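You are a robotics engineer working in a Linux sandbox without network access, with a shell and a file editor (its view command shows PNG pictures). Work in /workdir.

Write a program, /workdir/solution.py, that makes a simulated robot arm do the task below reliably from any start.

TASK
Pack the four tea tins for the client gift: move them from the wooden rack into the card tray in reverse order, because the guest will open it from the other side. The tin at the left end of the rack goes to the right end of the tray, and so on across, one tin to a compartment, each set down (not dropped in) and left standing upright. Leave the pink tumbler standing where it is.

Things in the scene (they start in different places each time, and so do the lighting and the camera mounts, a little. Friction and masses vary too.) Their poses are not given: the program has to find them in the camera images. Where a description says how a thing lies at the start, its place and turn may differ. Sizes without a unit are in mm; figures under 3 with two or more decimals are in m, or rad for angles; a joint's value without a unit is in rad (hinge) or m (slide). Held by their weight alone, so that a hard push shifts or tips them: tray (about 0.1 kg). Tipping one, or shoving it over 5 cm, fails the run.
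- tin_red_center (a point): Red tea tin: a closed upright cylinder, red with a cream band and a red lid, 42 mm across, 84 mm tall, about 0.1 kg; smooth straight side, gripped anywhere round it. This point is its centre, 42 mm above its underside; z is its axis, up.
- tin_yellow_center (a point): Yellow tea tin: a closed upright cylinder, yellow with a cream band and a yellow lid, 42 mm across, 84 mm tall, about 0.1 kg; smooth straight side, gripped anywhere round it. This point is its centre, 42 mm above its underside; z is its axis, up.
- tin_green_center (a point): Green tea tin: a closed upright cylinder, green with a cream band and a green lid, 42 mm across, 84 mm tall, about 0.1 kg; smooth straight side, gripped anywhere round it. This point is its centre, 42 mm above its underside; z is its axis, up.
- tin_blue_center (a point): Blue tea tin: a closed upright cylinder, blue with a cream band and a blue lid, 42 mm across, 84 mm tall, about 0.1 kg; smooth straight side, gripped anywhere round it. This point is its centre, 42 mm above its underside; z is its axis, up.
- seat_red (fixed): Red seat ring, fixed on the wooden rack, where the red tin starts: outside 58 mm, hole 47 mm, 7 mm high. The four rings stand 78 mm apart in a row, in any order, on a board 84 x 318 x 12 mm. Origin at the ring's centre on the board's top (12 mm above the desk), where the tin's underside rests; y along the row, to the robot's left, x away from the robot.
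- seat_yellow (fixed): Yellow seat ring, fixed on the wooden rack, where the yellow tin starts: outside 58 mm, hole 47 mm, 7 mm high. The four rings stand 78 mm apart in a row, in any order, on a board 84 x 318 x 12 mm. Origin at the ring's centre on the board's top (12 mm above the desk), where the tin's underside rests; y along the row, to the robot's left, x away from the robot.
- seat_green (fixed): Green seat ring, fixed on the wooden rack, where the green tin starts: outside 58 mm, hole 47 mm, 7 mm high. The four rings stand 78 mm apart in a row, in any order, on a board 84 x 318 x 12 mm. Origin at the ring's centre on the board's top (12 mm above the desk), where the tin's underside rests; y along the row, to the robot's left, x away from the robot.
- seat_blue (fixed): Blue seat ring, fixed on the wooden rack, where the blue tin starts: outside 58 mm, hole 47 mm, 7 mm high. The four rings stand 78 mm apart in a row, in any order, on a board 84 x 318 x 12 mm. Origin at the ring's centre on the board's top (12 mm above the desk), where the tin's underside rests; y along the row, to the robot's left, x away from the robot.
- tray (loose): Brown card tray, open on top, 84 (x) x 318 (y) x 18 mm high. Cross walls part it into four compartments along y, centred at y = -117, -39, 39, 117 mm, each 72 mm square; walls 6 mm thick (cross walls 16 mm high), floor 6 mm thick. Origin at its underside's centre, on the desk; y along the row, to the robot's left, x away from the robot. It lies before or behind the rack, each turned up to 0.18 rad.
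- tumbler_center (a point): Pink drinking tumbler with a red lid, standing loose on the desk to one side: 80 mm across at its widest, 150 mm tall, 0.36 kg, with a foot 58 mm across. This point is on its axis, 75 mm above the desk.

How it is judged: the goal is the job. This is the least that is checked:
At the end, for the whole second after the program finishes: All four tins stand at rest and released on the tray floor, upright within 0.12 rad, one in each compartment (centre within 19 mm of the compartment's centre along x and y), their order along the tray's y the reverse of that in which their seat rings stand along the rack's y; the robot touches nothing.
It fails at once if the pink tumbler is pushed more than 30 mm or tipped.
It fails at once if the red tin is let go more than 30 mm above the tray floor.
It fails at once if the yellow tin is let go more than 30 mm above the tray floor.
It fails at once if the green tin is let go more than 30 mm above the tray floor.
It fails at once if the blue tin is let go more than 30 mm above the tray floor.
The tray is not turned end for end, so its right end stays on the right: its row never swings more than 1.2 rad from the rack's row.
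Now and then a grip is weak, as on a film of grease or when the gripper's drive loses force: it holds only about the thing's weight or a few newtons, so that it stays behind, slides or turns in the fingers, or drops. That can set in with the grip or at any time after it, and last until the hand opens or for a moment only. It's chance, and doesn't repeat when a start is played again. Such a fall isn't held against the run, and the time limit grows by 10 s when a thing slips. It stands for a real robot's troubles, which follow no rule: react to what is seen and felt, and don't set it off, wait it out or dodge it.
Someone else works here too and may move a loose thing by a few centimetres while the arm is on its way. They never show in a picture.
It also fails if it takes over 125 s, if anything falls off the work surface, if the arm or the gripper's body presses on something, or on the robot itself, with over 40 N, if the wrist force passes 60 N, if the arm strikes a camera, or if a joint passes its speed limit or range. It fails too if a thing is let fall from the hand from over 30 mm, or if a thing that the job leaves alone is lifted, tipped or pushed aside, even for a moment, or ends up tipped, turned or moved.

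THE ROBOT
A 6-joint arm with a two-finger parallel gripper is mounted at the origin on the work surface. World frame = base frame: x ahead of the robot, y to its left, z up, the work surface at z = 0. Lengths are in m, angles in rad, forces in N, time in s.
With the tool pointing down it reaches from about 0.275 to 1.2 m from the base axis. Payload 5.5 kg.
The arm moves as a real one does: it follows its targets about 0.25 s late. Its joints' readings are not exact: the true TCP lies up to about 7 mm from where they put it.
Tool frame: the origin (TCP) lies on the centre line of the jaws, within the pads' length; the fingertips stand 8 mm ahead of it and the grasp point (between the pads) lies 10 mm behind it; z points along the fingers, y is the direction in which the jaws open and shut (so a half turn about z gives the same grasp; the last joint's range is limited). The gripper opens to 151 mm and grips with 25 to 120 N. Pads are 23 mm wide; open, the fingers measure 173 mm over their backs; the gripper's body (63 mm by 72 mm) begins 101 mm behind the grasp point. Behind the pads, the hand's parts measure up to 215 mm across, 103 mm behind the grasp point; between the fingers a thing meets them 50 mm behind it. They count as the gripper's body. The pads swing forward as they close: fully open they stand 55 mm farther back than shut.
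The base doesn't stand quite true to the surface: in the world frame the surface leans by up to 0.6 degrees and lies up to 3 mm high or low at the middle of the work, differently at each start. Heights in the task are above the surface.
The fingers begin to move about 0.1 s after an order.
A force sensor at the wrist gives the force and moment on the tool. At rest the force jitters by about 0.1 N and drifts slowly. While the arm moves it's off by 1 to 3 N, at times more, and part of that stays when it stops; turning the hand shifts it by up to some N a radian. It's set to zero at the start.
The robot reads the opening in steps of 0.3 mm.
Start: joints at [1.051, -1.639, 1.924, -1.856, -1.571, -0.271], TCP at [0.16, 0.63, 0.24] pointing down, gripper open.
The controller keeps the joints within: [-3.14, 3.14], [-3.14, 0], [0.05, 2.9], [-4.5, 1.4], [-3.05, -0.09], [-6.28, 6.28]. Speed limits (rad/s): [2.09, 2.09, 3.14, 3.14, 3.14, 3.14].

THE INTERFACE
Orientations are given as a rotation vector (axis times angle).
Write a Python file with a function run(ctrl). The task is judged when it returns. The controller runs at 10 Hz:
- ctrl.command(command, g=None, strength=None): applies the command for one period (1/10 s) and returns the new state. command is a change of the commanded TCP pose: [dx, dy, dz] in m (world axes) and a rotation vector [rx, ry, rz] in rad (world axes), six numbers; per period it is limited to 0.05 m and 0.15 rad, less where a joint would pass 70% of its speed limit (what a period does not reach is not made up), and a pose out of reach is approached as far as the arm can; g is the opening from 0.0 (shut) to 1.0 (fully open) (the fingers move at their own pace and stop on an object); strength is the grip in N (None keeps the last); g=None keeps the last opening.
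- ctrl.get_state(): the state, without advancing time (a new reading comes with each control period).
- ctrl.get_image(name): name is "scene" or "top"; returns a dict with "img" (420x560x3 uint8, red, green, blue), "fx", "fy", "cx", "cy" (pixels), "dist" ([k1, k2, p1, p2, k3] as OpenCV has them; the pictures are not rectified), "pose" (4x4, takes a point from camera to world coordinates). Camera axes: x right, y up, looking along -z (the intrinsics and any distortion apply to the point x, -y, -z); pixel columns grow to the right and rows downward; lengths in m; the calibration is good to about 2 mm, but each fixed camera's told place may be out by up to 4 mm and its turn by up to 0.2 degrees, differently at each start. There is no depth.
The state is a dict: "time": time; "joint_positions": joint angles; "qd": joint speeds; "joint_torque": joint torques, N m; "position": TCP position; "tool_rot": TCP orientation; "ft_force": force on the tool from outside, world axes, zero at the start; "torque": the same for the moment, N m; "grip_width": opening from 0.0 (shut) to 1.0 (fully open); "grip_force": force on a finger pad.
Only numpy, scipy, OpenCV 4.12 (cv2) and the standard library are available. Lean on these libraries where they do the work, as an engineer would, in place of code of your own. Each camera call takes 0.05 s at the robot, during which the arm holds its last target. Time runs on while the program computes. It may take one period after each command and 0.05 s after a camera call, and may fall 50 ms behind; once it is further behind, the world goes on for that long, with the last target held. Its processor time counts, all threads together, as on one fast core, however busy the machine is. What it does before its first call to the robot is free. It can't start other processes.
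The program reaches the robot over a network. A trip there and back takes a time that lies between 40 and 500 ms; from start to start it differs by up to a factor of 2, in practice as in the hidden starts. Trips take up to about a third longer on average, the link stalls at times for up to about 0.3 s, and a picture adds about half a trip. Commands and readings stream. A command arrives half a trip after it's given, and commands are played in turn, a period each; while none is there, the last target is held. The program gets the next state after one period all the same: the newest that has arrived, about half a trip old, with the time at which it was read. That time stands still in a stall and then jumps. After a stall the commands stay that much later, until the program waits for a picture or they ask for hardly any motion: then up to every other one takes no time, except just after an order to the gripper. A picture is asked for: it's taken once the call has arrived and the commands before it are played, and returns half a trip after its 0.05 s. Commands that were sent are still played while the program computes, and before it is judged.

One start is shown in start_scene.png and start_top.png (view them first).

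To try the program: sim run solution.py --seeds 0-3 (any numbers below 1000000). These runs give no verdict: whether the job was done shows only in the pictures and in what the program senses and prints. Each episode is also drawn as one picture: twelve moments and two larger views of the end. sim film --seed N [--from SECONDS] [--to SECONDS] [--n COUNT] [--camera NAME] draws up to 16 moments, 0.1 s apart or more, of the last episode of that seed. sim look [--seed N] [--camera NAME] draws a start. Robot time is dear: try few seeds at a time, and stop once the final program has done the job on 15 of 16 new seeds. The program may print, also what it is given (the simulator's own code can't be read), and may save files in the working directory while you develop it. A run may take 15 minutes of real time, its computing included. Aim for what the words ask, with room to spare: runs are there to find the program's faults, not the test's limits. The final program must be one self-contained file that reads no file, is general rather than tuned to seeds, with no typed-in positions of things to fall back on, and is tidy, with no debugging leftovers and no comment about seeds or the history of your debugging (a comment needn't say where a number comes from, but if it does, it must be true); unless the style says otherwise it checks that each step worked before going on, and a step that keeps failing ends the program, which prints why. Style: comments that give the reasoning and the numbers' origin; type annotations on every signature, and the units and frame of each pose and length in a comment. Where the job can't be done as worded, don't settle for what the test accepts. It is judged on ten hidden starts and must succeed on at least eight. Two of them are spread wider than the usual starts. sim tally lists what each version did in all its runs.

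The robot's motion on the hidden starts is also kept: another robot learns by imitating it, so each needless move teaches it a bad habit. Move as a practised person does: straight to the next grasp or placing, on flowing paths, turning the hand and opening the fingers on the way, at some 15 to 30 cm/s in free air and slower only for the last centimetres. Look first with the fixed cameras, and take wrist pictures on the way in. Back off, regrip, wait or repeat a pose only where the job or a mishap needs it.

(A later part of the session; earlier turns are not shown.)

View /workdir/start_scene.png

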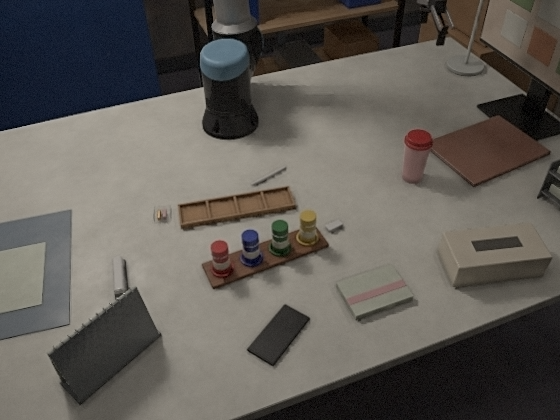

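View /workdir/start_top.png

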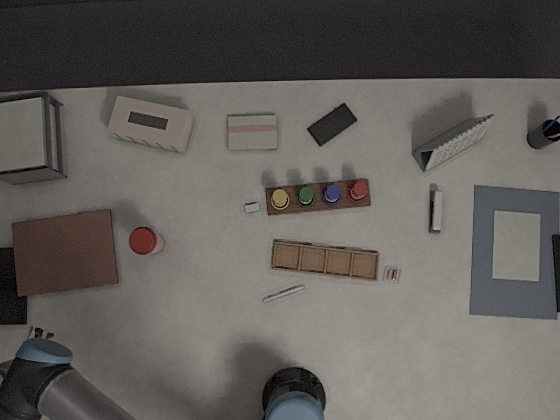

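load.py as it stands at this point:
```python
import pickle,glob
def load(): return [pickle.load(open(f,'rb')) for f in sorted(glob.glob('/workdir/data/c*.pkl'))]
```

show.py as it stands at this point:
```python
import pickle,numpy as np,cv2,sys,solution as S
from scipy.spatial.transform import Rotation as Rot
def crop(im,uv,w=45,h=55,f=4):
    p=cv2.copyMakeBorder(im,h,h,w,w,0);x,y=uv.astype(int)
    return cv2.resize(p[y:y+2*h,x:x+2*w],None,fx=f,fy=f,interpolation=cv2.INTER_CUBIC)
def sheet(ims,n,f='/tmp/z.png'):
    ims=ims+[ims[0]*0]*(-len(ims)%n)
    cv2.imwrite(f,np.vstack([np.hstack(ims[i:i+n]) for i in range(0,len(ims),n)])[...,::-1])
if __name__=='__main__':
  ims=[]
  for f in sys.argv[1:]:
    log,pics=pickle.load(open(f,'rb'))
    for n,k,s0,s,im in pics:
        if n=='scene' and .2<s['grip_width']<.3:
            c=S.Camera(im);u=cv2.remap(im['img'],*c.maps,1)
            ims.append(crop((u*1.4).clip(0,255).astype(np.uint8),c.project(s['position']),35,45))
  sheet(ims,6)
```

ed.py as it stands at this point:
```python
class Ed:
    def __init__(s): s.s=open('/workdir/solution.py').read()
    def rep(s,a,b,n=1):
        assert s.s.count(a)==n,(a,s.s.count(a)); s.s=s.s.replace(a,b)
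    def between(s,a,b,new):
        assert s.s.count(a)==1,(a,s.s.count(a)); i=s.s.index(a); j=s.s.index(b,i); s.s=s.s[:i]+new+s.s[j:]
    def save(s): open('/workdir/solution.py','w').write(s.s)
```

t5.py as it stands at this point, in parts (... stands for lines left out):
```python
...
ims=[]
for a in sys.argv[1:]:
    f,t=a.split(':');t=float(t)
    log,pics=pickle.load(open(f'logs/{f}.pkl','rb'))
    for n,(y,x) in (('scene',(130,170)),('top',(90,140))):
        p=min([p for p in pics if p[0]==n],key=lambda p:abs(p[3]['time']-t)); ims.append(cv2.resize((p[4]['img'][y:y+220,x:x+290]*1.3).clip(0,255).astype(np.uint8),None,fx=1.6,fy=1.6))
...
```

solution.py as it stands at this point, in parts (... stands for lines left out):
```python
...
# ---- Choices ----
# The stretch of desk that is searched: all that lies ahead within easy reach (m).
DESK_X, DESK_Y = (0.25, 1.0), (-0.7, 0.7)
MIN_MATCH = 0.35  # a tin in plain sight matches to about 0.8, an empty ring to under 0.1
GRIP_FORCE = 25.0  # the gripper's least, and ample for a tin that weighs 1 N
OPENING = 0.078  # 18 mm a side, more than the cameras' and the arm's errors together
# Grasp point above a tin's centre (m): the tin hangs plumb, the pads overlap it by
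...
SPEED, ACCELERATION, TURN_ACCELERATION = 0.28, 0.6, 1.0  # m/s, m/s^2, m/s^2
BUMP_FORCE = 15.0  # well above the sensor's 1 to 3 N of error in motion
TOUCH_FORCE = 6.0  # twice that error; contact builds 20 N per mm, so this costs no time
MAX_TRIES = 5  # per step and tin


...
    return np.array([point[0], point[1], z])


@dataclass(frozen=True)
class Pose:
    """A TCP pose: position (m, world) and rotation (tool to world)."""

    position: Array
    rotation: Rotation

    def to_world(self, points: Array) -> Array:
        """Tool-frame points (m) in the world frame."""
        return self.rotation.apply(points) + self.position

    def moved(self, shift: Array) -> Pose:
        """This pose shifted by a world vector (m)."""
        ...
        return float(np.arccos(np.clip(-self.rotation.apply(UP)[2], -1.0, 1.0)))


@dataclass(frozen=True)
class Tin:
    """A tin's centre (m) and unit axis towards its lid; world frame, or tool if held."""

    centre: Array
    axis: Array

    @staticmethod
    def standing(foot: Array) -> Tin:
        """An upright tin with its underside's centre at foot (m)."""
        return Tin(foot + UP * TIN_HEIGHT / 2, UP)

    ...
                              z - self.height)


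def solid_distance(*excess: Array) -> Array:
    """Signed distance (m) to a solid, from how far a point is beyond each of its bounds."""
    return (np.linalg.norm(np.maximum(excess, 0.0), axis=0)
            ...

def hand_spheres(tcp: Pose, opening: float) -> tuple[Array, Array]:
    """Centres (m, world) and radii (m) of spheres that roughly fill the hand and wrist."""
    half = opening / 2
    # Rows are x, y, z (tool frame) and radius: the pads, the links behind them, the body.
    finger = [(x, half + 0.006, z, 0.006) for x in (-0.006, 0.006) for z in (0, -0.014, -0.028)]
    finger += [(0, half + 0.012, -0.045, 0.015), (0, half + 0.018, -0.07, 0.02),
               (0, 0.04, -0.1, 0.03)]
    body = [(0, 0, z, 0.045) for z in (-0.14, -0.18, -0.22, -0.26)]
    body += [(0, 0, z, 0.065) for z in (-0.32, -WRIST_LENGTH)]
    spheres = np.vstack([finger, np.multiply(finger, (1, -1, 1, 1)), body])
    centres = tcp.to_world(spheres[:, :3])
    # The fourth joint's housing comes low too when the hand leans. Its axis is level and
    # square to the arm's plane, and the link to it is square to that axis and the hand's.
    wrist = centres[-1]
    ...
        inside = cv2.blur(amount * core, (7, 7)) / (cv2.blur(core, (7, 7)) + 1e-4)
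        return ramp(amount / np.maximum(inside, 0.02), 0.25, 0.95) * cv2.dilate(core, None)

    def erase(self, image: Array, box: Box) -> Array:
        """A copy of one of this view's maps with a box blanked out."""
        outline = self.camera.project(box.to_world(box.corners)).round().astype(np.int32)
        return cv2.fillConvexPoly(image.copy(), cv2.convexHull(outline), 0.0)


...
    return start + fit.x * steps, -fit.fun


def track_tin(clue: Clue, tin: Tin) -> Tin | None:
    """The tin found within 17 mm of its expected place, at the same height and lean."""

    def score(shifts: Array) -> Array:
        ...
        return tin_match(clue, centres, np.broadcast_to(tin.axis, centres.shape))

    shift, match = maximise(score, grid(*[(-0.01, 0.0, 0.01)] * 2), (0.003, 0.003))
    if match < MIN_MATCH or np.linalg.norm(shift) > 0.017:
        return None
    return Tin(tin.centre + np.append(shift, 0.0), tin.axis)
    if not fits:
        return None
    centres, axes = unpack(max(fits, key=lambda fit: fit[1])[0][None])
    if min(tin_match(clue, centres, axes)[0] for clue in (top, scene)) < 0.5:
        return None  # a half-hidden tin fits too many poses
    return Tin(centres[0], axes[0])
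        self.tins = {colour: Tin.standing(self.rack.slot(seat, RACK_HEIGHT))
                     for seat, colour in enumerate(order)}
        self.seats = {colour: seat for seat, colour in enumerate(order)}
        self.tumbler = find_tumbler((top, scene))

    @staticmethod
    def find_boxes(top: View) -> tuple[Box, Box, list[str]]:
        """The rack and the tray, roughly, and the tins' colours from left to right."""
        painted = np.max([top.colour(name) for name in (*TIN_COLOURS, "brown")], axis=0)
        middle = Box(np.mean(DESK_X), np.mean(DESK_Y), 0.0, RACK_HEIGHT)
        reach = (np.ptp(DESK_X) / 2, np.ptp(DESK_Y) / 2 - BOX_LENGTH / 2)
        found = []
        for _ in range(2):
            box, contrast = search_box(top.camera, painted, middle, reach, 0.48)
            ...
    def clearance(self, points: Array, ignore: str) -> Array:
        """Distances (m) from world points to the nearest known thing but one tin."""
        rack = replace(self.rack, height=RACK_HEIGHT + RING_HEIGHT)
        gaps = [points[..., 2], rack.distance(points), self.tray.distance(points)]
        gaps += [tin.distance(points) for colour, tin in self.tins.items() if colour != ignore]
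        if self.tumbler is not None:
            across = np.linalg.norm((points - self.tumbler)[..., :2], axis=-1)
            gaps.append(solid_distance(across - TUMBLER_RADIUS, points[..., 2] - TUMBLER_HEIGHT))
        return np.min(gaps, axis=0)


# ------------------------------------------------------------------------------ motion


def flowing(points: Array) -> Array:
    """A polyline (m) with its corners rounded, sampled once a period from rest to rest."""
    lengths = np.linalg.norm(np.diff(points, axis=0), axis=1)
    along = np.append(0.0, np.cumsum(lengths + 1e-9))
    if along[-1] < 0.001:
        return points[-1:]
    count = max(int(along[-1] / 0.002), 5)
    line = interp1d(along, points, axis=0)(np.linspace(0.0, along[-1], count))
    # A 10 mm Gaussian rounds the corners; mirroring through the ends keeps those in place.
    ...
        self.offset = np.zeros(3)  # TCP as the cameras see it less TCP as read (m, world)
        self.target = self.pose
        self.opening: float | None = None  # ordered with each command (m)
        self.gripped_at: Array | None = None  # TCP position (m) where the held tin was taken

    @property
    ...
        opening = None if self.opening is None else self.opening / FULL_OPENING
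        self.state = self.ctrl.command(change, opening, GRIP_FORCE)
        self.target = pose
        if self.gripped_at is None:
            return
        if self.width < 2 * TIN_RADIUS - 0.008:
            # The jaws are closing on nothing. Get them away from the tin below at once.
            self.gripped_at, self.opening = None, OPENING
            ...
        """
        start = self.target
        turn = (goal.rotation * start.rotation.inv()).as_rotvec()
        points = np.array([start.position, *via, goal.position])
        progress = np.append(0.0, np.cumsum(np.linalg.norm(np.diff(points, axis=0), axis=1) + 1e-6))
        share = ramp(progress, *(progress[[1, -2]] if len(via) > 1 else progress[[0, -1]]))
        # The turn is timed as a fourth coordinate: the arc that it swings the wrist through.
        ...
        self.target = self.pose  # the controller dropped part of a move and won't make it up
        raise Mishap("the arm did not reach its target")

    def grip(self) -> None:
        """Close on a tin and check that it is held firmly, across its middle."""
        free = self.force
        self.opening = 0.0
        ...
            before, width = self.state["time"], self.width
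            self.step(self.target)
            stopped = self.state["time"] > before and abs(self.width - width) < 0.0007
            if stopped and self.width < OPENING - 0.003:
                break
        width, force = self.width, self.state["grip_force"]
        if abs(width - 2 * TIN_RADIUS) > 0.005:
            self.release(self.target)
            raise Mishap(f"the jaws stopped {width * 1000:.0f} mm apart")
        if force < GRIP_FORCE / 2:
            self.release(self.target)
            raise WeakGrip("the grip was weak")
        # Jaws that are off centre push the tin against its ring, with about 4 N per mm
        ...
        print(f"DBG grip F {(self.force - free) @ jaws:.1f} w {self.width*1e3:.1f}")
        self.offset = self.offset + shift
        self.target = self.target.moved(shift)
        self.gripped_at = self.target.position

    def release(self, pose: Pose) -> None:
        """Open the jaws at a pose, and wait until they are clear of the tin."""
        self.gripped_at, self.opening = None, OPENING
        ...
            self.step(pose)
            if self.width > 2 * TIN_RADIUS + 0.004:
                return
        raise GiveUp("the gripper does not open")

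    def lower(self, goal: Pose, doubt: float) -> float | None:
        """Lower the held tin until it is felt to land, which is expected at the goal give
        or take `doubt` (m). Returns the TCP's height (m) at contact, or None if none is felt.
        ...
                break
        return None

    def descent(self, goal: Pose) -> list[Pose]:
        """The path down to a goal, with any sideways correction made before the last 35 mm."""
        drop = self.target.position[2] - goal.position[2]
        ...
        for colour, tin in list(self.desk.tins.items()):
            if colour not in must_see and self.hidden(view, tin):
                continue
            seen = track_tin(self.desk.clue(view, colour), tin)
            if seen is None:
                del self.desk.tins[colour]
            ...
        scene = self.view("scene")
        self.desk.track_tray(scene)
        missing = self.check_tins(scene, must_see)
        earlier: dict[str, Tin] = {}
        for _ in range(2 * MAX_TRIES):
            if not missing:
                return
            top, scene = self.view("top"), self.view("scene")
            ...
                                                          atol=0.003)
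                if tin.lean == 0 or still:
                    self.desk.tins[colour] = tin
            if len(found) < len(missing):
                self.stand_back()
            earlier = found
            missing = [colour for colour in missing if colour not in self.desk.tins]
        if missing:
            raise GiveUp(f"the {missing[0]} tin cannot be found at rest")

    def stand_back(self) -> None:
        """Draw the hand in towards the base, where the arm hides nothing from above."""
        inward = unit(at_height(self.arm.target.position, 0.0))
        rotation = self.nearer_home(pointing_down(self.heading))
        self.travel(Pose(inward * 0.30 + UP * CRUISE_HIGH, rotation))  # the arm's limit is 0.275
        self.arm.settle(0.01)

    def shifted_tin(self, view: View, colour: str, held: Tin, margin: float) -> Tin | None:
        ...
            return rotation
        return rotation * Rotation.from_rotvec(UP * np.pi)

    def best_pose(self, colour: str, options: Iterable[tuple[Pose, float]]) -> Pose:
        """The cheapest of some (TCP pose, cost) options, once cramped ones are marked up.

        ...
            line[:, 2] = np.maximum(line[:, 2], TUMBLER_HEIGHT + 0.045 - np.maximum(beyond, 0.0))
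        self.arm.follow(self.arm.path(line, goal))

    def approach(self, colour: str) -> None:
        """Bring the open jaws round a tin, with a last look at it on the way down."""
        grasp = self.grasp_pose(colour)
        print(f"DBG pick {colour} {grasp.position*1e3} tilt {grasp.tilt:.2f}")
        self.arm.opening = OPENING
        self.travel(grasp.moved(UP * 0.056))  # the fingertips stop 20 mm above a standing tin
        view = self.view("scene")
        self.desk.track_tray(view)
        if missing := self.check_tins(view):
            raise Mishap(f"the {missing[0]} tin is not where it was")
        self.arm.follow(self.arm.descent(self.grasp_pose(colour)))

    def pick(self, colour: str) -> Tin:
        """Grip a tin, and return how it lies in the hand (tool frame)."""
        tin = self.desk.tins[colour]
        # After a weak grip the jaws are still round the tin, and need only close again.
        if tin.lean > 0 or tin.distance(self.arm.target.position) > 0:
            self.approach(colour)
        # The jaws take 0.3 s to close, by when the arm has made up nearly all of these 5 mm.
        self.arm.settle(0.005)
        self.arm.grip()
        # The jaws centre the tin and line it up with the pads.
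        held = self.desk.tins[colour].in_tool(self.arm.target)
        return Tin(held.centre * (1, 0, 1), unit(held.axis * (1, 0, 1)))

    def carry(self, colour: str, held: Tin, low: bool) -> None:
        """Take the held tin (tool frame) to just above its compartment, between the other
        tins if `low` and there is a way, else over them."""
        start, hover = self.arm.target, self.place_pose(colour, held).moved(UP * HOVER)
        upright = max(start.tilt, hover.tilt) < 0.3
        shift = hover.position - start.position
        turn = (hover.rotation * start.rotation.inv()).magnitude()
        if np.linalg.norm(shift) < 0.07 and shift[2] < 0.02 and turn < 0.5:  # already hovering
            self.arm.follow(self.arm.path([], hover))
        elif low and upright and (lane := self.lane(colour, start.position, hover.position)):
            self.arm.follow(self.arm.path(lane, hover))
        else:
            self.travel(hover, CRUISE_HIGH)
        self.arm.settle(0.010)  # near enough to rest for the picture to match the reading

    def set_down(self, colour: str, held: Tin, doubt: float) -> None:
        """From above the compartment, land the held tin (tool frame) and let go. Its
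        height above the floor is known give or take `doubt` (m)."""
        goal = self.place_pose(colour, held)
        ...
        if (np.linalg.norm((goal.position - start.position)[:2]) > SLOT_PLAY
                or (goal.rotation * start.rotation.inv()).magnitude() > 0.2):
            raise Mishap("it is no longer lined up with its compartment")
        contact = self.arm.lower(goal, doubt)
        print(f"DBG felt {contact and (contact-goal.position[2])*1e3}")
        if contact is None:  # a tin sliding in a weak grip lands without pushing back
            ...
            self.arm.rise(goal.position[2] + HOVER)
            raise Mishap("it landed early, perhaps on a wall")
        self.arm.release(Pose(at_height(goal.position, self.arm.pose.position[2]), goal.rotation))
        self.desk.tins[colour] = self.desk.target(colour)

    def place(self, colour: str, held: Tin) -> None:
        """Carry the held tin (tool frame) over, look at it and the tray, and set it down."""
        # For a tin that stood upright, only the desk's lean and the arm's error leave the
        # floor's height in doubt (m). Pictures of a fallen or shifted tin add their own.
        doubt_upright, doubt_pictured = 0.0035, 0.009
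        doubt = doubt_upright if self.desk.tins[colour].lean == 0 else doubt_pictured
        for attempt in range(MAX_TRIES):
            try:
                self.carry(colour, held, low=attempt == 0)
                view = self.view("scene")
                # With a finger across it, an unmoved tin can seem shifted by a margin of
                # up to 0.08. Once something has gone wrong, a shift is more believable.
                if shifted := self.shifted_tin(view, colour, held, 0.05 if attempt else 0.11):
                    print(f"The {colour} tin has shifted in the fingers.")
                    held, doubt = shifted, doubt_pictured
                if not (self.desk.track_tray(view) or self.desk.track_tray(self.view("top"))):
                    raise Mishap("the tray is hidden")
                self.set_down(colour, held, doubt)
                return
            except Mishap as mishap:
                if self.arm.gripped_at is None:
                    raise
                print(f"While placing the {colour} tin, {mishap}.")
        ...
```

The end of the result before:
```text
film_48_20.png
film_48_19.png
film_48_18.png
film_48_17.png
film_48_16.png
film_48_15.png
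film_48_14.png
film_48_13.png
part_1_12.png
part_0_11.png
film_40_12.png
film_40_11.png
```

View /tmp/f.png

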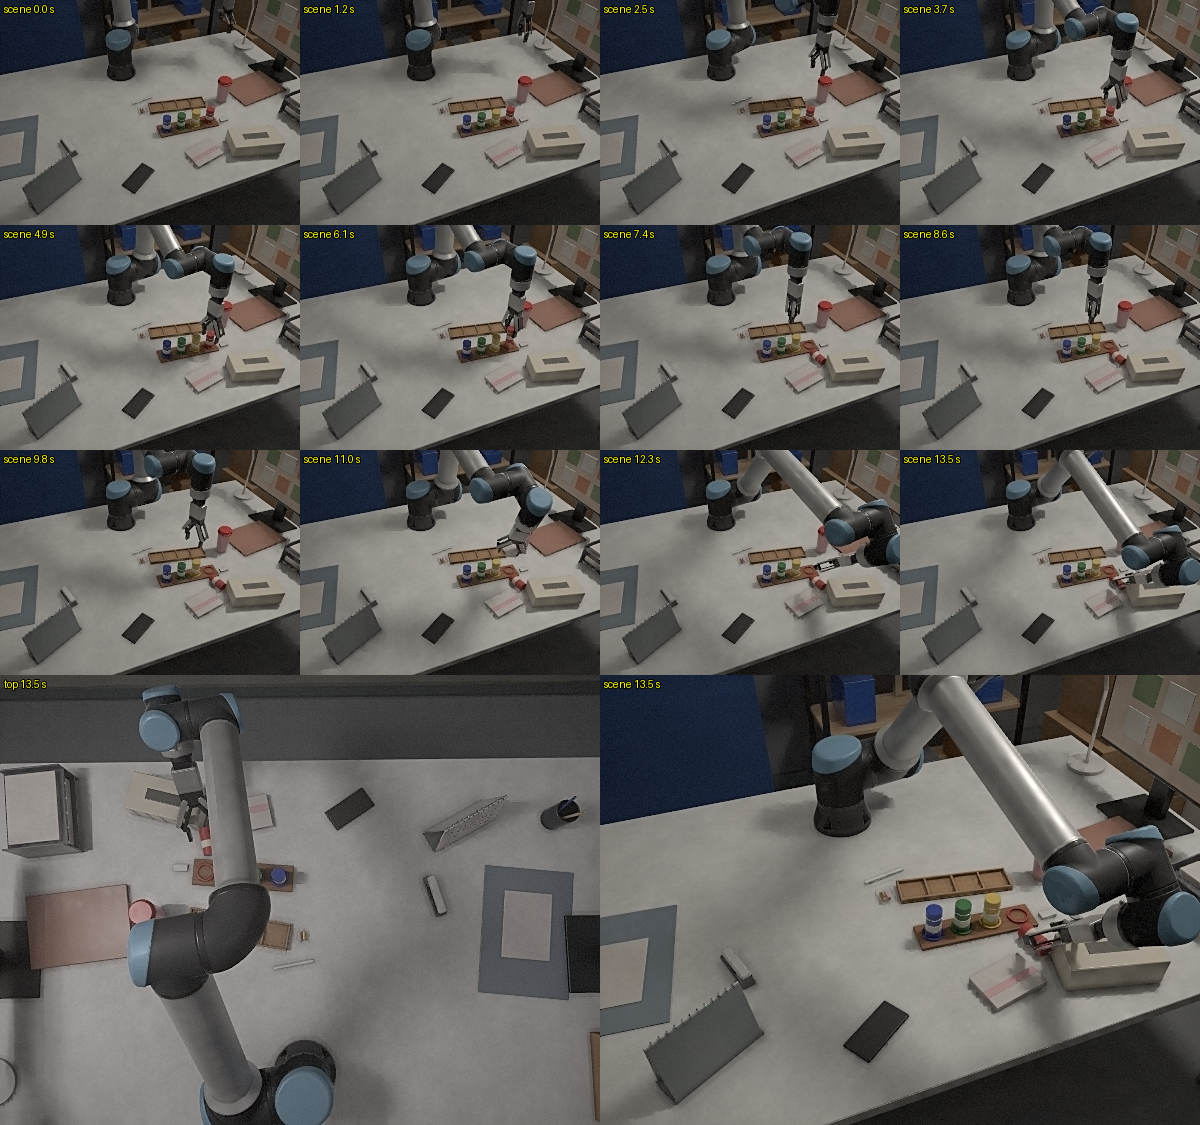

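```bash
cd /workdir; cat > t11.py <<'E'
from load import *
import solution as S,numpy as np,cv2
from show import sheet
ims=[]
for d in [load()[i] for i in (0,1,4,9,12,13)]:
    for j in (0,1):
        v=S.View(S.Camera(d[1][j][1]),d[1][j][1]['img'])
        grey=cv2.GaussianBlur(v.rgb.mean(axis=2),(0,0),0.8)
        edges=cv2.morphologyEx(grey,cv2.MORPH_GRADIENT,np.ones((3,3)))>0.07
        m=(edges|(v.saturation>.1)|(grey<.22)).astype(np.uint8)
        m=cv2.morphologyEx(m,cv2.MORPH_CLOSE,cv2.getStructuringElement(cv2.MORPH_ELLIPSE,(11,11)))
        im=(v.rgb*255).clip(0,255); im[...,1]+=m*70; ims.append(cv2.resize(im.clip(0,255).astype(np.uint8),None,fx=.8,fy=.8))
sheet(ims,4)
import pickle
np.set_printoptions(precision=1,suppress=True,linewidth=200)
log,pics=pickle.load(open('logs/r56537720.pkl','rb'))
for c,g,s in log:
    if np.linalg.norm(s['ft_force'])>20 or 37.3<s['time']<38.5: print(f"{s['time']:.2f}",c[:3]*1e3,s['position']*1e3,s['ft_force'],f"{s['grip_width']*151:.1f} {s['grip_force']:.1f}",g and round(g*151,2))
E
python3 t11.py
```

View /tmp/z.png

```text
11.35 [0. 0. 0.] [480.2  45.   53.8] [-6.5  1.9 20.9] 41.6 11.9 78.0
18.70 [0. 0. 0.] [477.  201.   61.2] [-11.4  -1.1  38.3] 41.3 20.0 41.29
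18.79 [0.  0.  3.2] [477.6 201.   60.8] [-11.2  -1.   38.9] 41.3 20.0 78.0
18.90 [0. 0. 0.] [477.6 201.   60.5] [-12.5  -1.6  40. ] 41.3 20.2 78.0
37.35 [-0.1  0.1 -2.1] [473.  123.2  89.4] [ 0.4  0.4 -1.6] 40.5 25.7 0.0
37.46 [-0.3  0.2 -6.4] [473.  123.3  89. ] [ 0.1  0.4 -1.8] 40.5 25.7 0.0
37.56 [ -0.3   0.1 -10.7] [473.  123.3  88.1] [ 0.5  0.1 -1. ] 40.5 25.7 0.0
37.65 [ -0.1   0.  -10.7] [472.9 123.3  85.7] [ 0.8  0.  -1.3] 40.5 25.7 41.01
37.76 [-0.   0.  -6.4] [472.8 123.4  79.8] [-0.5  0.1 -1.4] 40.5 25.7 41.01
37.86 [-0.   0.  -2.1] [472.6 123.5  72. ] [-0.2  0.4 -1.7] 40.5 25.7 41.01
37.95 [0. 0. 0.] [472.4 123.6  64.6] [-0.1 -0.4 -2.4] 40.5 25.7 41.01
38.06 [0. 0. 0.] [472.2 123.6  57.8] [-0.1  0.7 -2.5] 41.1 16.6 41.01
38.15 [0. 0. 0.] [472.3 123.4  55.2] [ 9.3 -1.2 32.8] 41.1 17.9 41.01
38.25 [ 0.  0. 25.] [472.8 123.3  53.8] [10.7  0.1 32.5] 41.1 18.0 0.0
38.36 [ 0.   0.  13.5] [473.  123.4  53.3] [ 6.1  0.7 17.1] 41.1 16.9 0.0
38.46 [0. 0. 0.] [472.2 123.6  58.3] [-0.7  0.2 -3.2] 40.5 25.6 0.0
40.13 [0. 0. 0.] [473.7 122.3  53. ] [ 7.9  2.6 29.9] 41.1 17.8 41.01
40.22 [-0.  -0.   2.7] [473.9 122.3  52.6] [ 8.3  2.5 32.8] 41.1 18.0 78.0
50.37 [0. 0. 0.] [471.3 279.6  57.1] [-5.7 -2.  20.1] 41.6 11.9 78.0
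```

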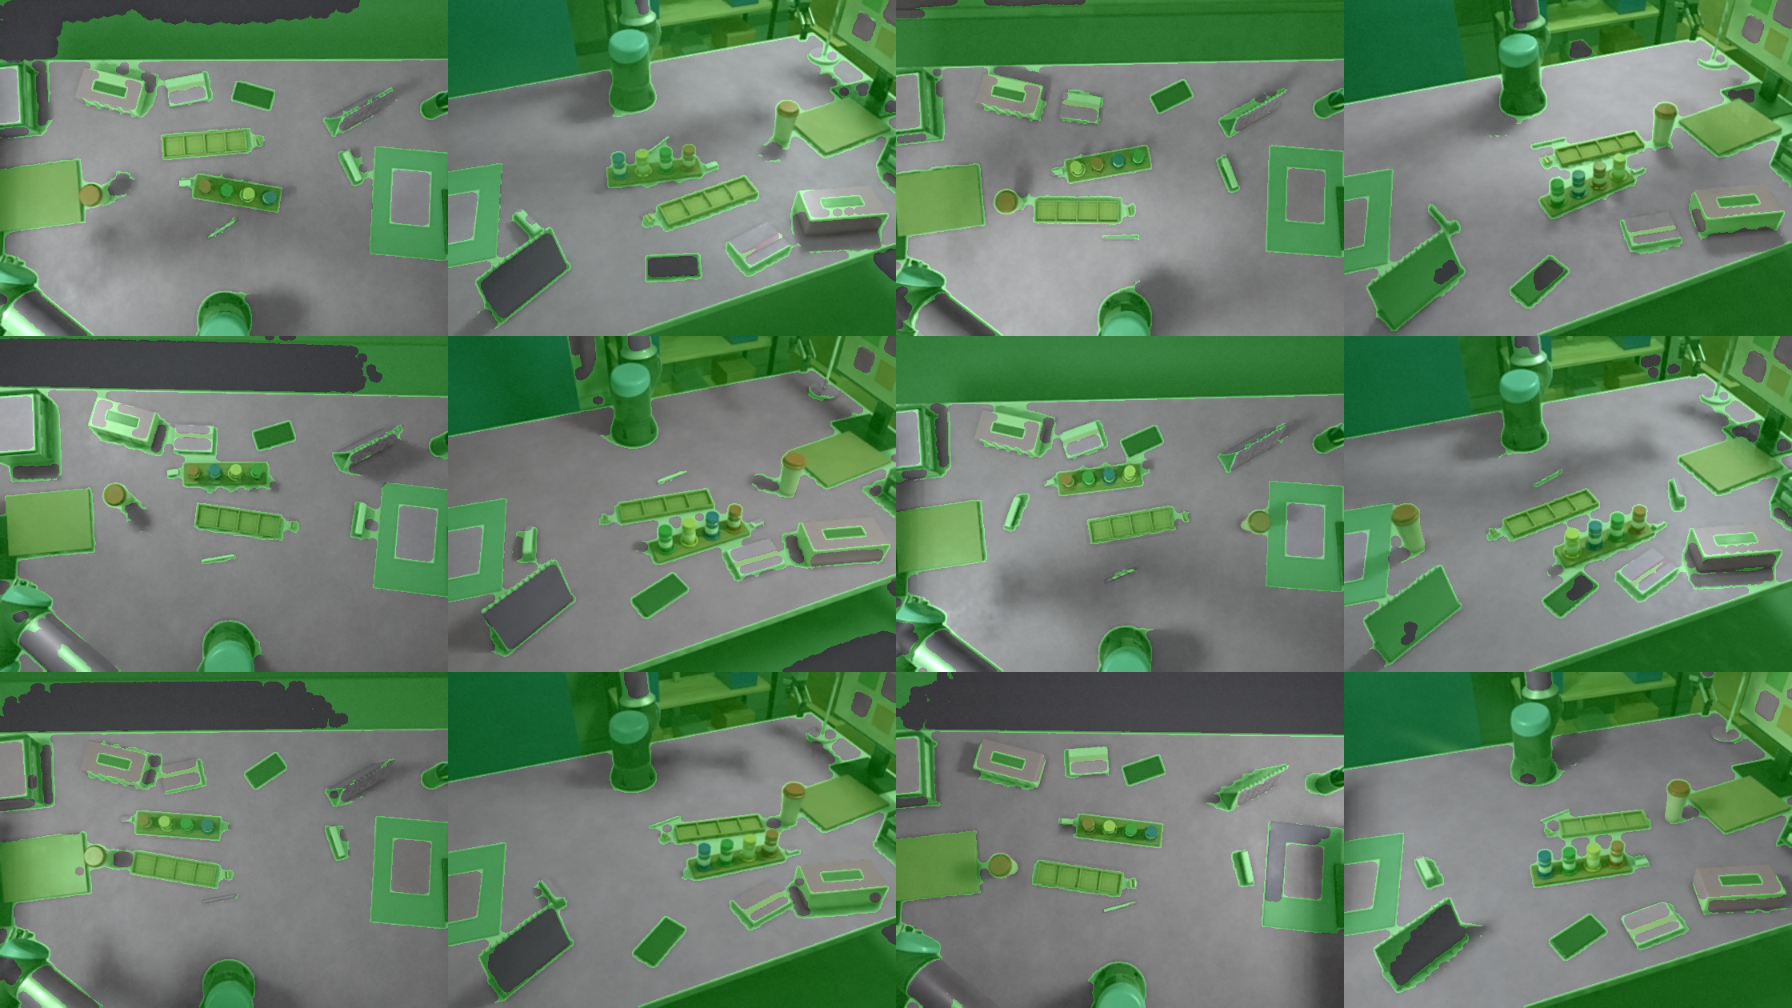

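```bash
cd /workdir; python3 - <<'E'
from ed import Ed
e=Ed()
e.rep("MAX_TRIES = 5","MAX_LEAN = 1.35  # of the hand from straight down (rad); the fifth joint's range ends at 1.48\nMAX_TRIES = 5")
e.rep('''def solid_distance(''','''@dataclass(frozen=True)
class Hold:
    """A way to take or leave a tin, and what it costs compared with others."""

    pose: Pose  # of the TCP
    span: float = 2 * TIN_RADIUS  # of the tin between the jaws (m)
    opening: float = OPENING  # of the jaws before and after (m)
    cost: float = 0.0


def solid_distance(''')
e.between('''    half = opening / 2
''','''    body = [(0, 0, z, 0.045)''','''    half = opening / 2
    # Rows are x, y, z (tool frame) and radius: the pads, the links behind them, the body.
    # The fingertips are taken where they will be once closed by 24 mm: they swing on
    # 80 mm links, which follows from their standing 55 mm back at 151 mm of opening.
    tip = 0.008 - (0.08 - np.sqrt(0.08**2 - max(half - 0.012, 0.0)**2))
    finger = [(x, half + 0.006, tip - back, 0.006)
              for x in (-0.006, 0.006) for back in (0.006, 0.020, 0.034)]
    finger += [(0, half + 0.012, -0.045, 0.015), (0, half + 0.018, -0.07, 0.02),
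               (0, 0.04, -0.1, 0.03)]
''')
e.rep('''    def erase(self''','''    def things(self) -> Array:
        """A map (0 or 1) of all that isn't bare desk: sharp-edged, coloured or dark."""
        grey = cv2.GaussianBlur(self.rgb.mean(axis=2), (0, 0), 0.8)  # the desk is near 0.5
        edges = cv2.morphologyEx(grey, cv2.MORPH_GRADIENT, np.ones((3, 3))) > 0.06
        mask = (edges | (self.saturation > 0.09) | (grey < 0.22)).astype(np.float32)
        return mask

    def erase(self''')
e.rep("cv2.fillConvexPoly(image.copy(), cv2.convexHull(outline), 0.0)","cv2.fillConvexPoly(image.copy(), cv2.convexHull(outline), 0.0)")
e.rep('''        self.tumbler = find_tumbler((top, scene))
''','''        self.tumbler = find_tumbler((top, scene))
        # What else is on the desk, from above: the gaps in each thing closed (19 px is 6 cm),
        # once the boxes are taken out with a 4 px border for the blur of their edges.
        boxes = top.erase(top.erase(np.ones_like(top.hue), self.tray),
                          replace(self.rack, height=RACK_HEIGHT + TIN_HEIGHT))
        others = top.things() * cv2.erode(boxes, np.ones((9, 9)))
        self.clutter = cv2.morphologyEx(others, cv2.MORPH_CLOSE, np.ones((19, 19))) * boxes
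        self.overhead = top.camera
''')
e.rep('''        mask = (edges | (self.saturation > 0.09) | (grey < 0.22)).astype(np.float32)
        return mask
''','''        return (edges | (self.saturation > 0.09) | (grey < 0.22)).astype(np.float32)
''')
e.rep('''        gaps = [points[..., 2], rack.distance(points), self.tray.distance(points)]
''','''        gaps = [rack.distance(points), self.tray.distance(points)]
''')
e.rep('''        return np.min(gaps, axis=0)
''','''        return np.min(gaps, axis=0)

    def cluttered(self, points: Array) -> Array:
        """Whether (..., n, 3) world points (m) are over something of unknown height."""
        return sample(self.clutter, self.overhead.project(points * (1, 1, 0))) > 0.5

    def open_spots(self, colour: str) -> Array:
        """Points (m, world) with 75 mm of bare desk round them, the nearest to a tin first."""
        spots = grid(np.arange(*DESK_X, 0.03), np.arange(*DESK_Y, 0.03), [0.0])
        around = spots[:, None] + grid(*[np.linspace(-0.06, 0.06, 9)] * 2, [0.0])
        spots = spots[(self.clearance(spots, colour) > 0.075) & ~self.cluttered(around).any(axis=1)]
        return spots[np.argsort(self.tins[colour].distance(spots))]
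''')
e.rep('''def track_tin(clue: Clue, tin: Tin) -> Tin | None:
    """The tin found within 17 mm of its expected place, at the same height and lean."""''','''def track_tin(clue: Clue, tin: Tin, least: float) -> Tin | None:
    """The tin within 17 mm of its expected place, at the same height and lean, if one
    matches there at least as well as given."""''')
e.rep("if match < MIN_MATCH or np.linalg.norm(shift) > 0.017:","print(f'DBGM {match:.2f} {least}') if match<.6 else 0\n    if match < least or np.linalg.norm(shift) > 0.017:")
e.rep("seen = track_tin(self.desk.clue(view, colour), tin)","seen = track_tin(self.desk.clue(view, colour), tin,\n                             CLEAR_MATCH if colour in must_see else MIN_MATCH)")
e.rep("for clue in (top, scene)) < 0.5:","for clue in (top, scene)) < CLEAR_MATCH:")
e.rep("MIN_MATCH = 0.35  # a tin in plain sight matches to about 0.8, an empty ring to under 0.1\n","# A tin in plain sight matches its model to 0.6 or more. One that is partly hidden may\n# reach only MIN_MATCH, but so may a fallen one taken for upright.\nMIN_MATCH, CLEAR_MATCH = 0.35, 0.53\n")
# arm
e.rep("self.gripped_at: Array | None = None  # TCP position (m) where the held tin was taken","self.hold: Hold | None = None  # how and where the tin in the hand was taken")
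e.between('''        if self.gripped_at is None:
            return
''','    def rise(','''        if self.hold is None:
            return
        if self.width < self.hold.span - 0.008:
            # The jaws are closing on nothing. Get them away from the tin below at once.
            self.hold, self.opening = None, self.hold.opening
            self.rise(CRUISE)
            raise Mishap("the tin slipped out of the fingers")
        # If the grip fades before the tin has left its place, it is best put back.
        if (self.opening == 0 and self.state["grip_force"] < GRIP_FORCE / 2
                and np.linalg.norm(pose.position - self.hold.pose.position) < 0.015):
            self.release(self.hold)
            raise WeakGrip("the grip went weak")

''')
e.rep('''        points = np.array([start.position, *via, goal.position])
''','''        if abs(self.state["joint_positions"][5] + turn @ start.rotation.apply(UP)) > 5.5:
            turn -= 2 * np.pi * unit(turn)  # the last joint ends at 6.28: go the other way round
        points = np.array([start.position, *via, goal.position])
''')
e.rep('''    def grip(self) -> None:
        """Close on a tin and check that it is held firmly, across its middle."""''','''    def grip(self, hold: Hold) -> None:
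        """Close on a tin and check that it is held firmly, across its full span."""''')
e.rep("self.width < OPENING - 0.003","self.width < hold.opening - 0.003")
e.rep('''        if abs(width - 2 * TIN_RADIUS) > 0.005:
            self.release(self.target)''','''        if abs(width - hold.span) > 0.005:
            self.release(hold)''')
e.rep('''            self.release(self.target)
            raise WeakGrip''','''            self.release(hold)
            raise WeakGrip''')
e.rep("        self.gripped_at = self.target.position\n","        self.hold = replace(hold, pose=self.target)\n")
e.between('    def release(self','''        raise GiveUp("the gripper''','''    def release(self, hold: Hold) -> None:
        """Open the jaws at the hold's pose, and wait until they are clear of the tin."""
        self.hold, self.opening = None, hold.opening
        for _ in range(20):
            self.step(hold.pose)
            if self.width > hold.span + 0.004:
                return
''')
e.between('    def lower(self','    def descent(','''    def put_down(self, goal: Pose, doubt: float) -> None:
        """Lower the held tin until it is felt to land, and let go. It should land at the
        goal, give or take `doubt` (m) in height.

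        The arm is stiff and its readings are late, so two things keep the force low. The
        last stretch is a creep in which the target leads the arm by only 2.5 mm. And over
        the last 18 mm the pads' squeeze is eased to 40%, a grip of about 10 N: a tin that
        lands early then slides in them at some 20 N, where a full grip holds past 60 N.
        """
        hold, lead, free, floor = self.hold, 0.0025, self.force[2], goal.position[2]
        eased = hold.span - 0.4 * max(hold.span - self.width, 0.0009)  # 25 N squeeze 0.9 mm or more
        path = self.descent(goal.moved(UP * (doubt - lead)))
        landed = False
        for tick in range(len(path) + 80):
            creep = UP * min(self.pose.position[2] - lead - self.target.position[2], 0.0)
            pose = path[tick] if tick < len(path) else self.target.moved(creep)
            if pose.position[2] < floor + 0.018:
                self.opening = eased
            self.step(pose)
            landed = self.force[2] - free > TOUCH_FORCE
            if landed or self.pose.position[2] < floor - doubt - lead:
                break
        height = self.pose.position[2]
        print(f"DBG felt {landed} {(height-floor)*1e3:.1f}")
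        if height > floor + doubt + lead:
            self.opening = 0.0
            self.rise(floor + HOVER)
            raise Mishap("it stopped short, perhaps on a wall")
        if not landed:  # a tin sliding in a weak grip lands without pushing back
            print("No landing was felt; the next picture will tell how the tin stands.")
        self.release(replace(hold, pose=Pose(at_height(goal.position, height), goal.rotation)))

''')
e.rep("MAX_LEAN =","""# Doubt about the height at which a tin lands (m). For one that stood upright it comes from
# the desk's lean and the arm's error; pictures of a fallen or shifted tin add their own.
DOUBT_UPRIGHT, DOUBT_PICTURED = 0.004, 0.012
MAX_LEAN =""")
# survey
e.rep('''        earlier: dict[str, Tin] = {}
''','''        earlier: dict[str, Tin] = {}
        swings = [0.0, 0.8]  # of the base (rad), for the places to stand back to
''')
e.rep('''            if len(found) < len(missing):
                self.stand_back()
''','''            if len(found) < len(missing) and swings:
                self.stand_back(swings.pop(0))
''')
e.between('    def stand_back(','        self.arm.settle(0.01)','''    def stand_back(self, swing: float) -> None:
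        """Draw the hand in towards the base, where the arm hides little from above, and
        swing it (rad) to the side that it isn't on."""
        x, y, _ = self.arm.target.position
        inward = level(np.arctan2(y, x) - np.copysign(swing, y))
        rotation = self.nearer_home(pointing_down(self.heading))
        self.travel(Pose(inward * 0.30 + UP * CRUISE_HIGH, rotation))  # the arm's limit is 0.275
''')
e.between('    def best_pose(','    def lane(','''    def cheapest(self, colour: str, holds: Sequence[Hold]) -> int:
        """The index of the best hold on a tin, once the cramped ones are marked up.

        The hand comes and goes vertically and everything stands on the desk, so a pose
        that is clear has a clear approach too.
        """
        centres, radii = map(np.array, zip(*(hand_spheres(h.pose, h.opening) for h in holds)))
        undersides = centres[..., 2] - radii
        room = (self.desk.clearance(centres, colour) - radii).min(axis=1)
        reach = np.array([np.hypot(*h.pose.to_world(-UP * WRIST_LENGTH)[:2]) for h in holds])
        # 15 mm of room covers the position errors, the wrist is at ease 0.35 m from the
        # base, and of the things lying about the tallest are as high as the tumbler.
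        costs = (np.array([hold.cost for hold in holds])
                 + 3 * ramp(room, 0.015, 0.0) + 3 * ramp(reach, 0.35, 0.28)
                 + 0.5 * (self.desk.cluttered(centres) & (undersides < TUMBLER_HEIGHT)
                          & (np.array([[h.pose.tilt > 0.1] for h in holds]) | (undersides < 0.03))
                          ).sum(axis=1))
        costs[(room < 0.002) | (undersides.min(axis=1) < 0.005)
              | (reach < 0.28) | (reach > 1.15)] = np.inf
        print("DBGC",len(holds),costs.argmin(),costs.min().round(2),room[costs.argmin()].round(3)) if costs.min()>0 else 0
        if np.isinf(costs.min()):
            raise Mishap(f"there is no room for the hand at the {colour} tin")
        return int(costs.argmin())

    def holds(self, tin: Tin) -> list[Hold]:
        """The ways to grip a tin, the best first if nothing is in the way."""

        def hold(point: Array, rotation: Rotation, **more: float) -> Hold:
            """The hold with the grasp point at a world point (m)."""
            return Hold(Pose(point - rotation.apply(GRASP_POINT), self.nearer_home(rotation)),
                        **more)

        if tin.lean == 0:
            return [hold(tin.centre + UP * GRASP_ABOVE_CENTRE, pointing_down(self.heading + turn),
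                         cost=abs(turn)) for turn in sorted(np.arange(-6, 6) * np.pi / 12, key=abs)]
        # Grip across the tin with the hand leaning towards its lid. The hand must lean by
        # the rest of the tin's angle to stand it up, so half each is best. The pads are set
        # high, to keep their corners off the desk, and opened less, to fit between things.
        across = np.arctan2(tin.axis[1], tin.axis[0]) + np.pi / 2
        best, lift = max(min(tin.lean, np.pi / 4), tin.lean / 2), UP * 0.008 * np.sin(tin.lean)
        holds = []
        for less, along in product((0.0, 0.17, 0.35, 0.52, best), (0.012, 0.024, 0.0, -0.012)):
            tilt = max(best - less, 0.0)
            holds.append(hold(tin.centre + tin.axis * along + lift,
                              Rotation.from_rotvec(level(across) * tilt) * pointing_down(across),
                              opening=0.064, cost=3 * less + 20 * abs(along - 0.012)))
        if abs(tin.lean - np.pi / 2) < 0.25:  # lying along a wall, it can be taken by its ends
            holds.append(hold(tin.centre, pointing_down(across - np.pi / 2), span=TIN_HEIGHT,
                              opening=TIN_HEIGHT + 0.024, cost=2.7))
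        return holds

    def grasp(self, colour: str) -> Hold:
        """The best way to grip a tin where it is."""
        tin = self.desk.tins[colour]
        if tin.lean > 2.2:
            raise GiveUp(f"the {colour} tin stands on its lid, which this program cannot right")
        holds = self.holds(tin)
        return holds[self.cheapest(colour, holds)]

    def place_pose(self, colour: str, held: Tin) -> Pose:
        """The TCP pose that stands the held tin (tool frame) in its compartment."""
        now = self.arm.target.rotation
        upright = Rotation.align_vectors(UP, now.apply(held.axis))[0] * now
        centre = self.desk.target(colour).centre
        rotations = (Rotation.from_rotvec(UP * spin * np.pi / 12) * upright
                     for spin in range(-12, 12))
        holds = [replace(self.arm.hold, pose=Pose(centre - rotation.apply(held.centre), rotation),
                         cost=(rotation * now.inv()).magnitude()) for rotation in rotations]
        return holds[self.cheapest(colour, holds)].pose

    def lay_pose(self, colour: str, held: Tin) -> Pose:
        """The TCP pose that lays the held tin (tool frame) on open desk with its lid away
        from the base, where the hand can lean as it likes."""
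        spots = [Tin(spot + UP * TIN_RADIUS, unit(spot))
                 for spot in self.desk.open_spots(colour)[:40]]
        if not spots:
            raise Mishap("there is no open desk to lay it on")
        holds = [replace(self.holds(spot)[0], cost=rank / 40) for rank, spot in enumerate(spots)]
        spot = spots[self.cheapest(colour, holds)]
        # Match the tin's axis exactly, and keep the hand as nearly straight down as that allows.
        rotation = Rotation.align_vectors([spot.axis, -UP], [held.axis, UP], [np.inf, 1.0])[0]
        return Pose(spot.centre - rotation.apply(held.centre), rotation)

''')
e.between('    def approach(','    def carry(','''    def approach(self, colour: str) -> None:
        """Bring the open jaws round a tin, with a last look at it on the way down."""
        hold = self.grasp(colour)
        print(f"DBG pick {colour} {hold.pose.position*1e3} tilt {hold.pose.tilt:.2f} span {hold.span} cost {hold.cost:.2f}")
        if hold.opening != self.arm.opening:
            self.clear_off()
        self.arm.opening = hold.opening
        self.travel(hold.pose.moved(UP * 0.056))  # the fingertips stop 20 mm above an upright tin
        view = self.view("scene")
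        self.desk.track_tray(view)
        if missing := self.check_tins(view):
            raise Mishap(f"the {missing[0]} tin is not where it was")
        hold = self.grasp(colour)
        if (hold.pose.rotation * self.arm.target.rotation.inv()).magnitude() > 0.3:
            raise Mishap("things have moved and call for another grasp")
        self.arm.follow(self.arm.descent(hold.pose))

    def pick(self, colour: str) -> Tin:
        """Grip a tin, and return how it lies in the hand (tool frame)."""
        tin = self.desk.tins[colour]
        # After a weak grip the jaws are still round the tin, and need only close again.
        if tin.lean > 0 or tin.distance(self.arm.target.position) > 0:
            self.approach(colour)
        hold = replace(self.grasp(colour), pose=self.arm.target)
        # The jaws take 0.3 s to close, by when the arm has made up nearly all of these 5 mm.
        self.arm.settle(0.005)
        self.arm.grip(hold)
        # The jaws centre the tin and line it up with the pads.
        held = self.desk.tins[colour].in_tool(self.arm.target)
        return Tin(held.centre * (1 - JAWS),
                   unit(held.axis * (JAWS if hold.span == TIN_HEIGHT else 1 - JAWS)))

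    def lay_down(self, colour: str, held: Tin) -> None:
        """Move a tin that can't be stood up from this grip to where it can be gripped better."""
        goal = self.lay_pose(colour, held)
        print(f"DBG lay {goal.position*1e3} tilt {goal.tilt:.2f}")
        self.travel(goal.moved(UP * HOVER), CRUISE_HIGH)
        self.arm.settle(0.010)
        self.arm.put_down(goal, DOUBT_PICTURED)
        self.desk.tins[colour] = held.in_world(goal)

''')
e.between('''        contact = self.arm.lower''','''        self.desk.tins[colour] = self.desk.target''','''        self.arm.put_down(goal, doubt)
''')
e.between('''        # For a tin that stood upright, only''','''                self.carry(colour, held, low''','''        doubt = DOUBT_UPRIGHT if self.desk.tins[colour].lean == 0 else DOUBT_PICTURED
        for attempt in range(MAX_TRIES):
            try:
                if -held.axis[2] < np.cos(MAX_LEAN):
                    self.lay_down(colour, held)
                    return
''')
e.rep("shifted, doubt_pictured","shifted, DOUBT_PICTURED")
e.rep("if self.arm.gripped_at is None:","if self.arm.hold is None:")
e.save()
w=open('wrap.txt').read().replace("D.target(c)); loc","D.target(c),.5); loc").replace("_run(spy); p=PK[0];","_run(spy); globals()['print']=lambda *a: None if 'DBG' in str(a[0]) else builtins.print(*a); p=PK[0];");open('wrap.txt','w').write(w)
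E
cat > t12.py <<'E'
import pickle,numpy as np,cv2,sys,solution as S,time
from show import *
np.set_printoptions(precision=2,suppress=True,linewidth=220)
class C:
    def __init__(s,pics): s.p=pics;s.i=0
    def get_state(s): return s.p[0][3]
    def get_image(s,n): s.i+=1; return s.p[s.i-1][4]
ims=[]
for f,c,cen,ax in (('r56125771','green',(.4916,.1097,.02),(-.26,.97,-.02)),('r55840254','blue',(.7312,-.101,.0294),(.99,.07,-.11)),('r56537720','yellow',(.5574,.1276,.0244),(-.99,.11,.1)),('r56397255','red',None,None)):
    log,pics=pickle.load(open(f'logs/{f}.pkl','rb'))
    t=time.process_time();P=S.Packer(C(pics));D=P.desk;print('init',time.process_time()-t)
    t=time.process_time();P.grasp(c);print('grasp',time.process_time()-t)
    im=cv2.remap(pics[0][4]['img'],*D.overhead.maps,1).astype(float);im[...,1]+=D.clutter*70
    if cen:
        D.tins[c]=S.Tin(np.array(cen),S.unit(np.array(ax)));h=P.grasp(c);print(h.pose.position,h.pose.tilt,h.span,h.cost)
        held=D.tins[c].in_tool(h.pose);g=P.lay_pose(c,held);print(g.position,g.tilt)
        cv2.circle(im,tuple(D.overhead.project(g.position).astype(int)),8,(255,0,0),2)
    else:
        for p in pics:
            if p[0]=='scene' and p[3]['time']>25:
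                S.track_tin(D.clue(S.View(P.cameras['scene'],p[4]['img']),c),D.tins[c],.1)
    ims.append(im.clip(0,255).astype(np.uint8))
sheet(ims,2)
E
python3 t12.py
```

View /tmp/z.png

```text
init 0.14853507500000007
grasp 0.003585851999999834
DBGC 21 20 5.26 0.002
[0.49 0.11 0.01] 0.0 0.084 2.7
[ 0.52 -0.1   0.01] 0.01991290566709881
init 0.13374413399999985
grasp 0.003290953000000041
DBGC 21 2 2.21 0.013
[ 0.72 -0.1   0.03] 0.8405901009560869 0.042 0.24
[ 0.78 -0.01  0.02] 0.7302062258388099
init 0.13146270000000015
grasp 0.00336059199999994
DBGC 21 4 0.52 0.015
[0.55 0.13 0.03] 0.615398163397448 0.042 0.51
[0.35 0.11 0.02] 0.7154552130918468
init 0.12236808099999985
grasp 0.003205431999999897
DBGM 0.59 0.1
DBGM 0.55 0.1
DBGM 0.55 0.1
DBGM 0.57 0.1
DBGM 0.56 0.1
DBGM 0.56 0.1
DBGM 0.58 0.1
DBGM 0.56 0.1
DBGM 0.54 0.1
```

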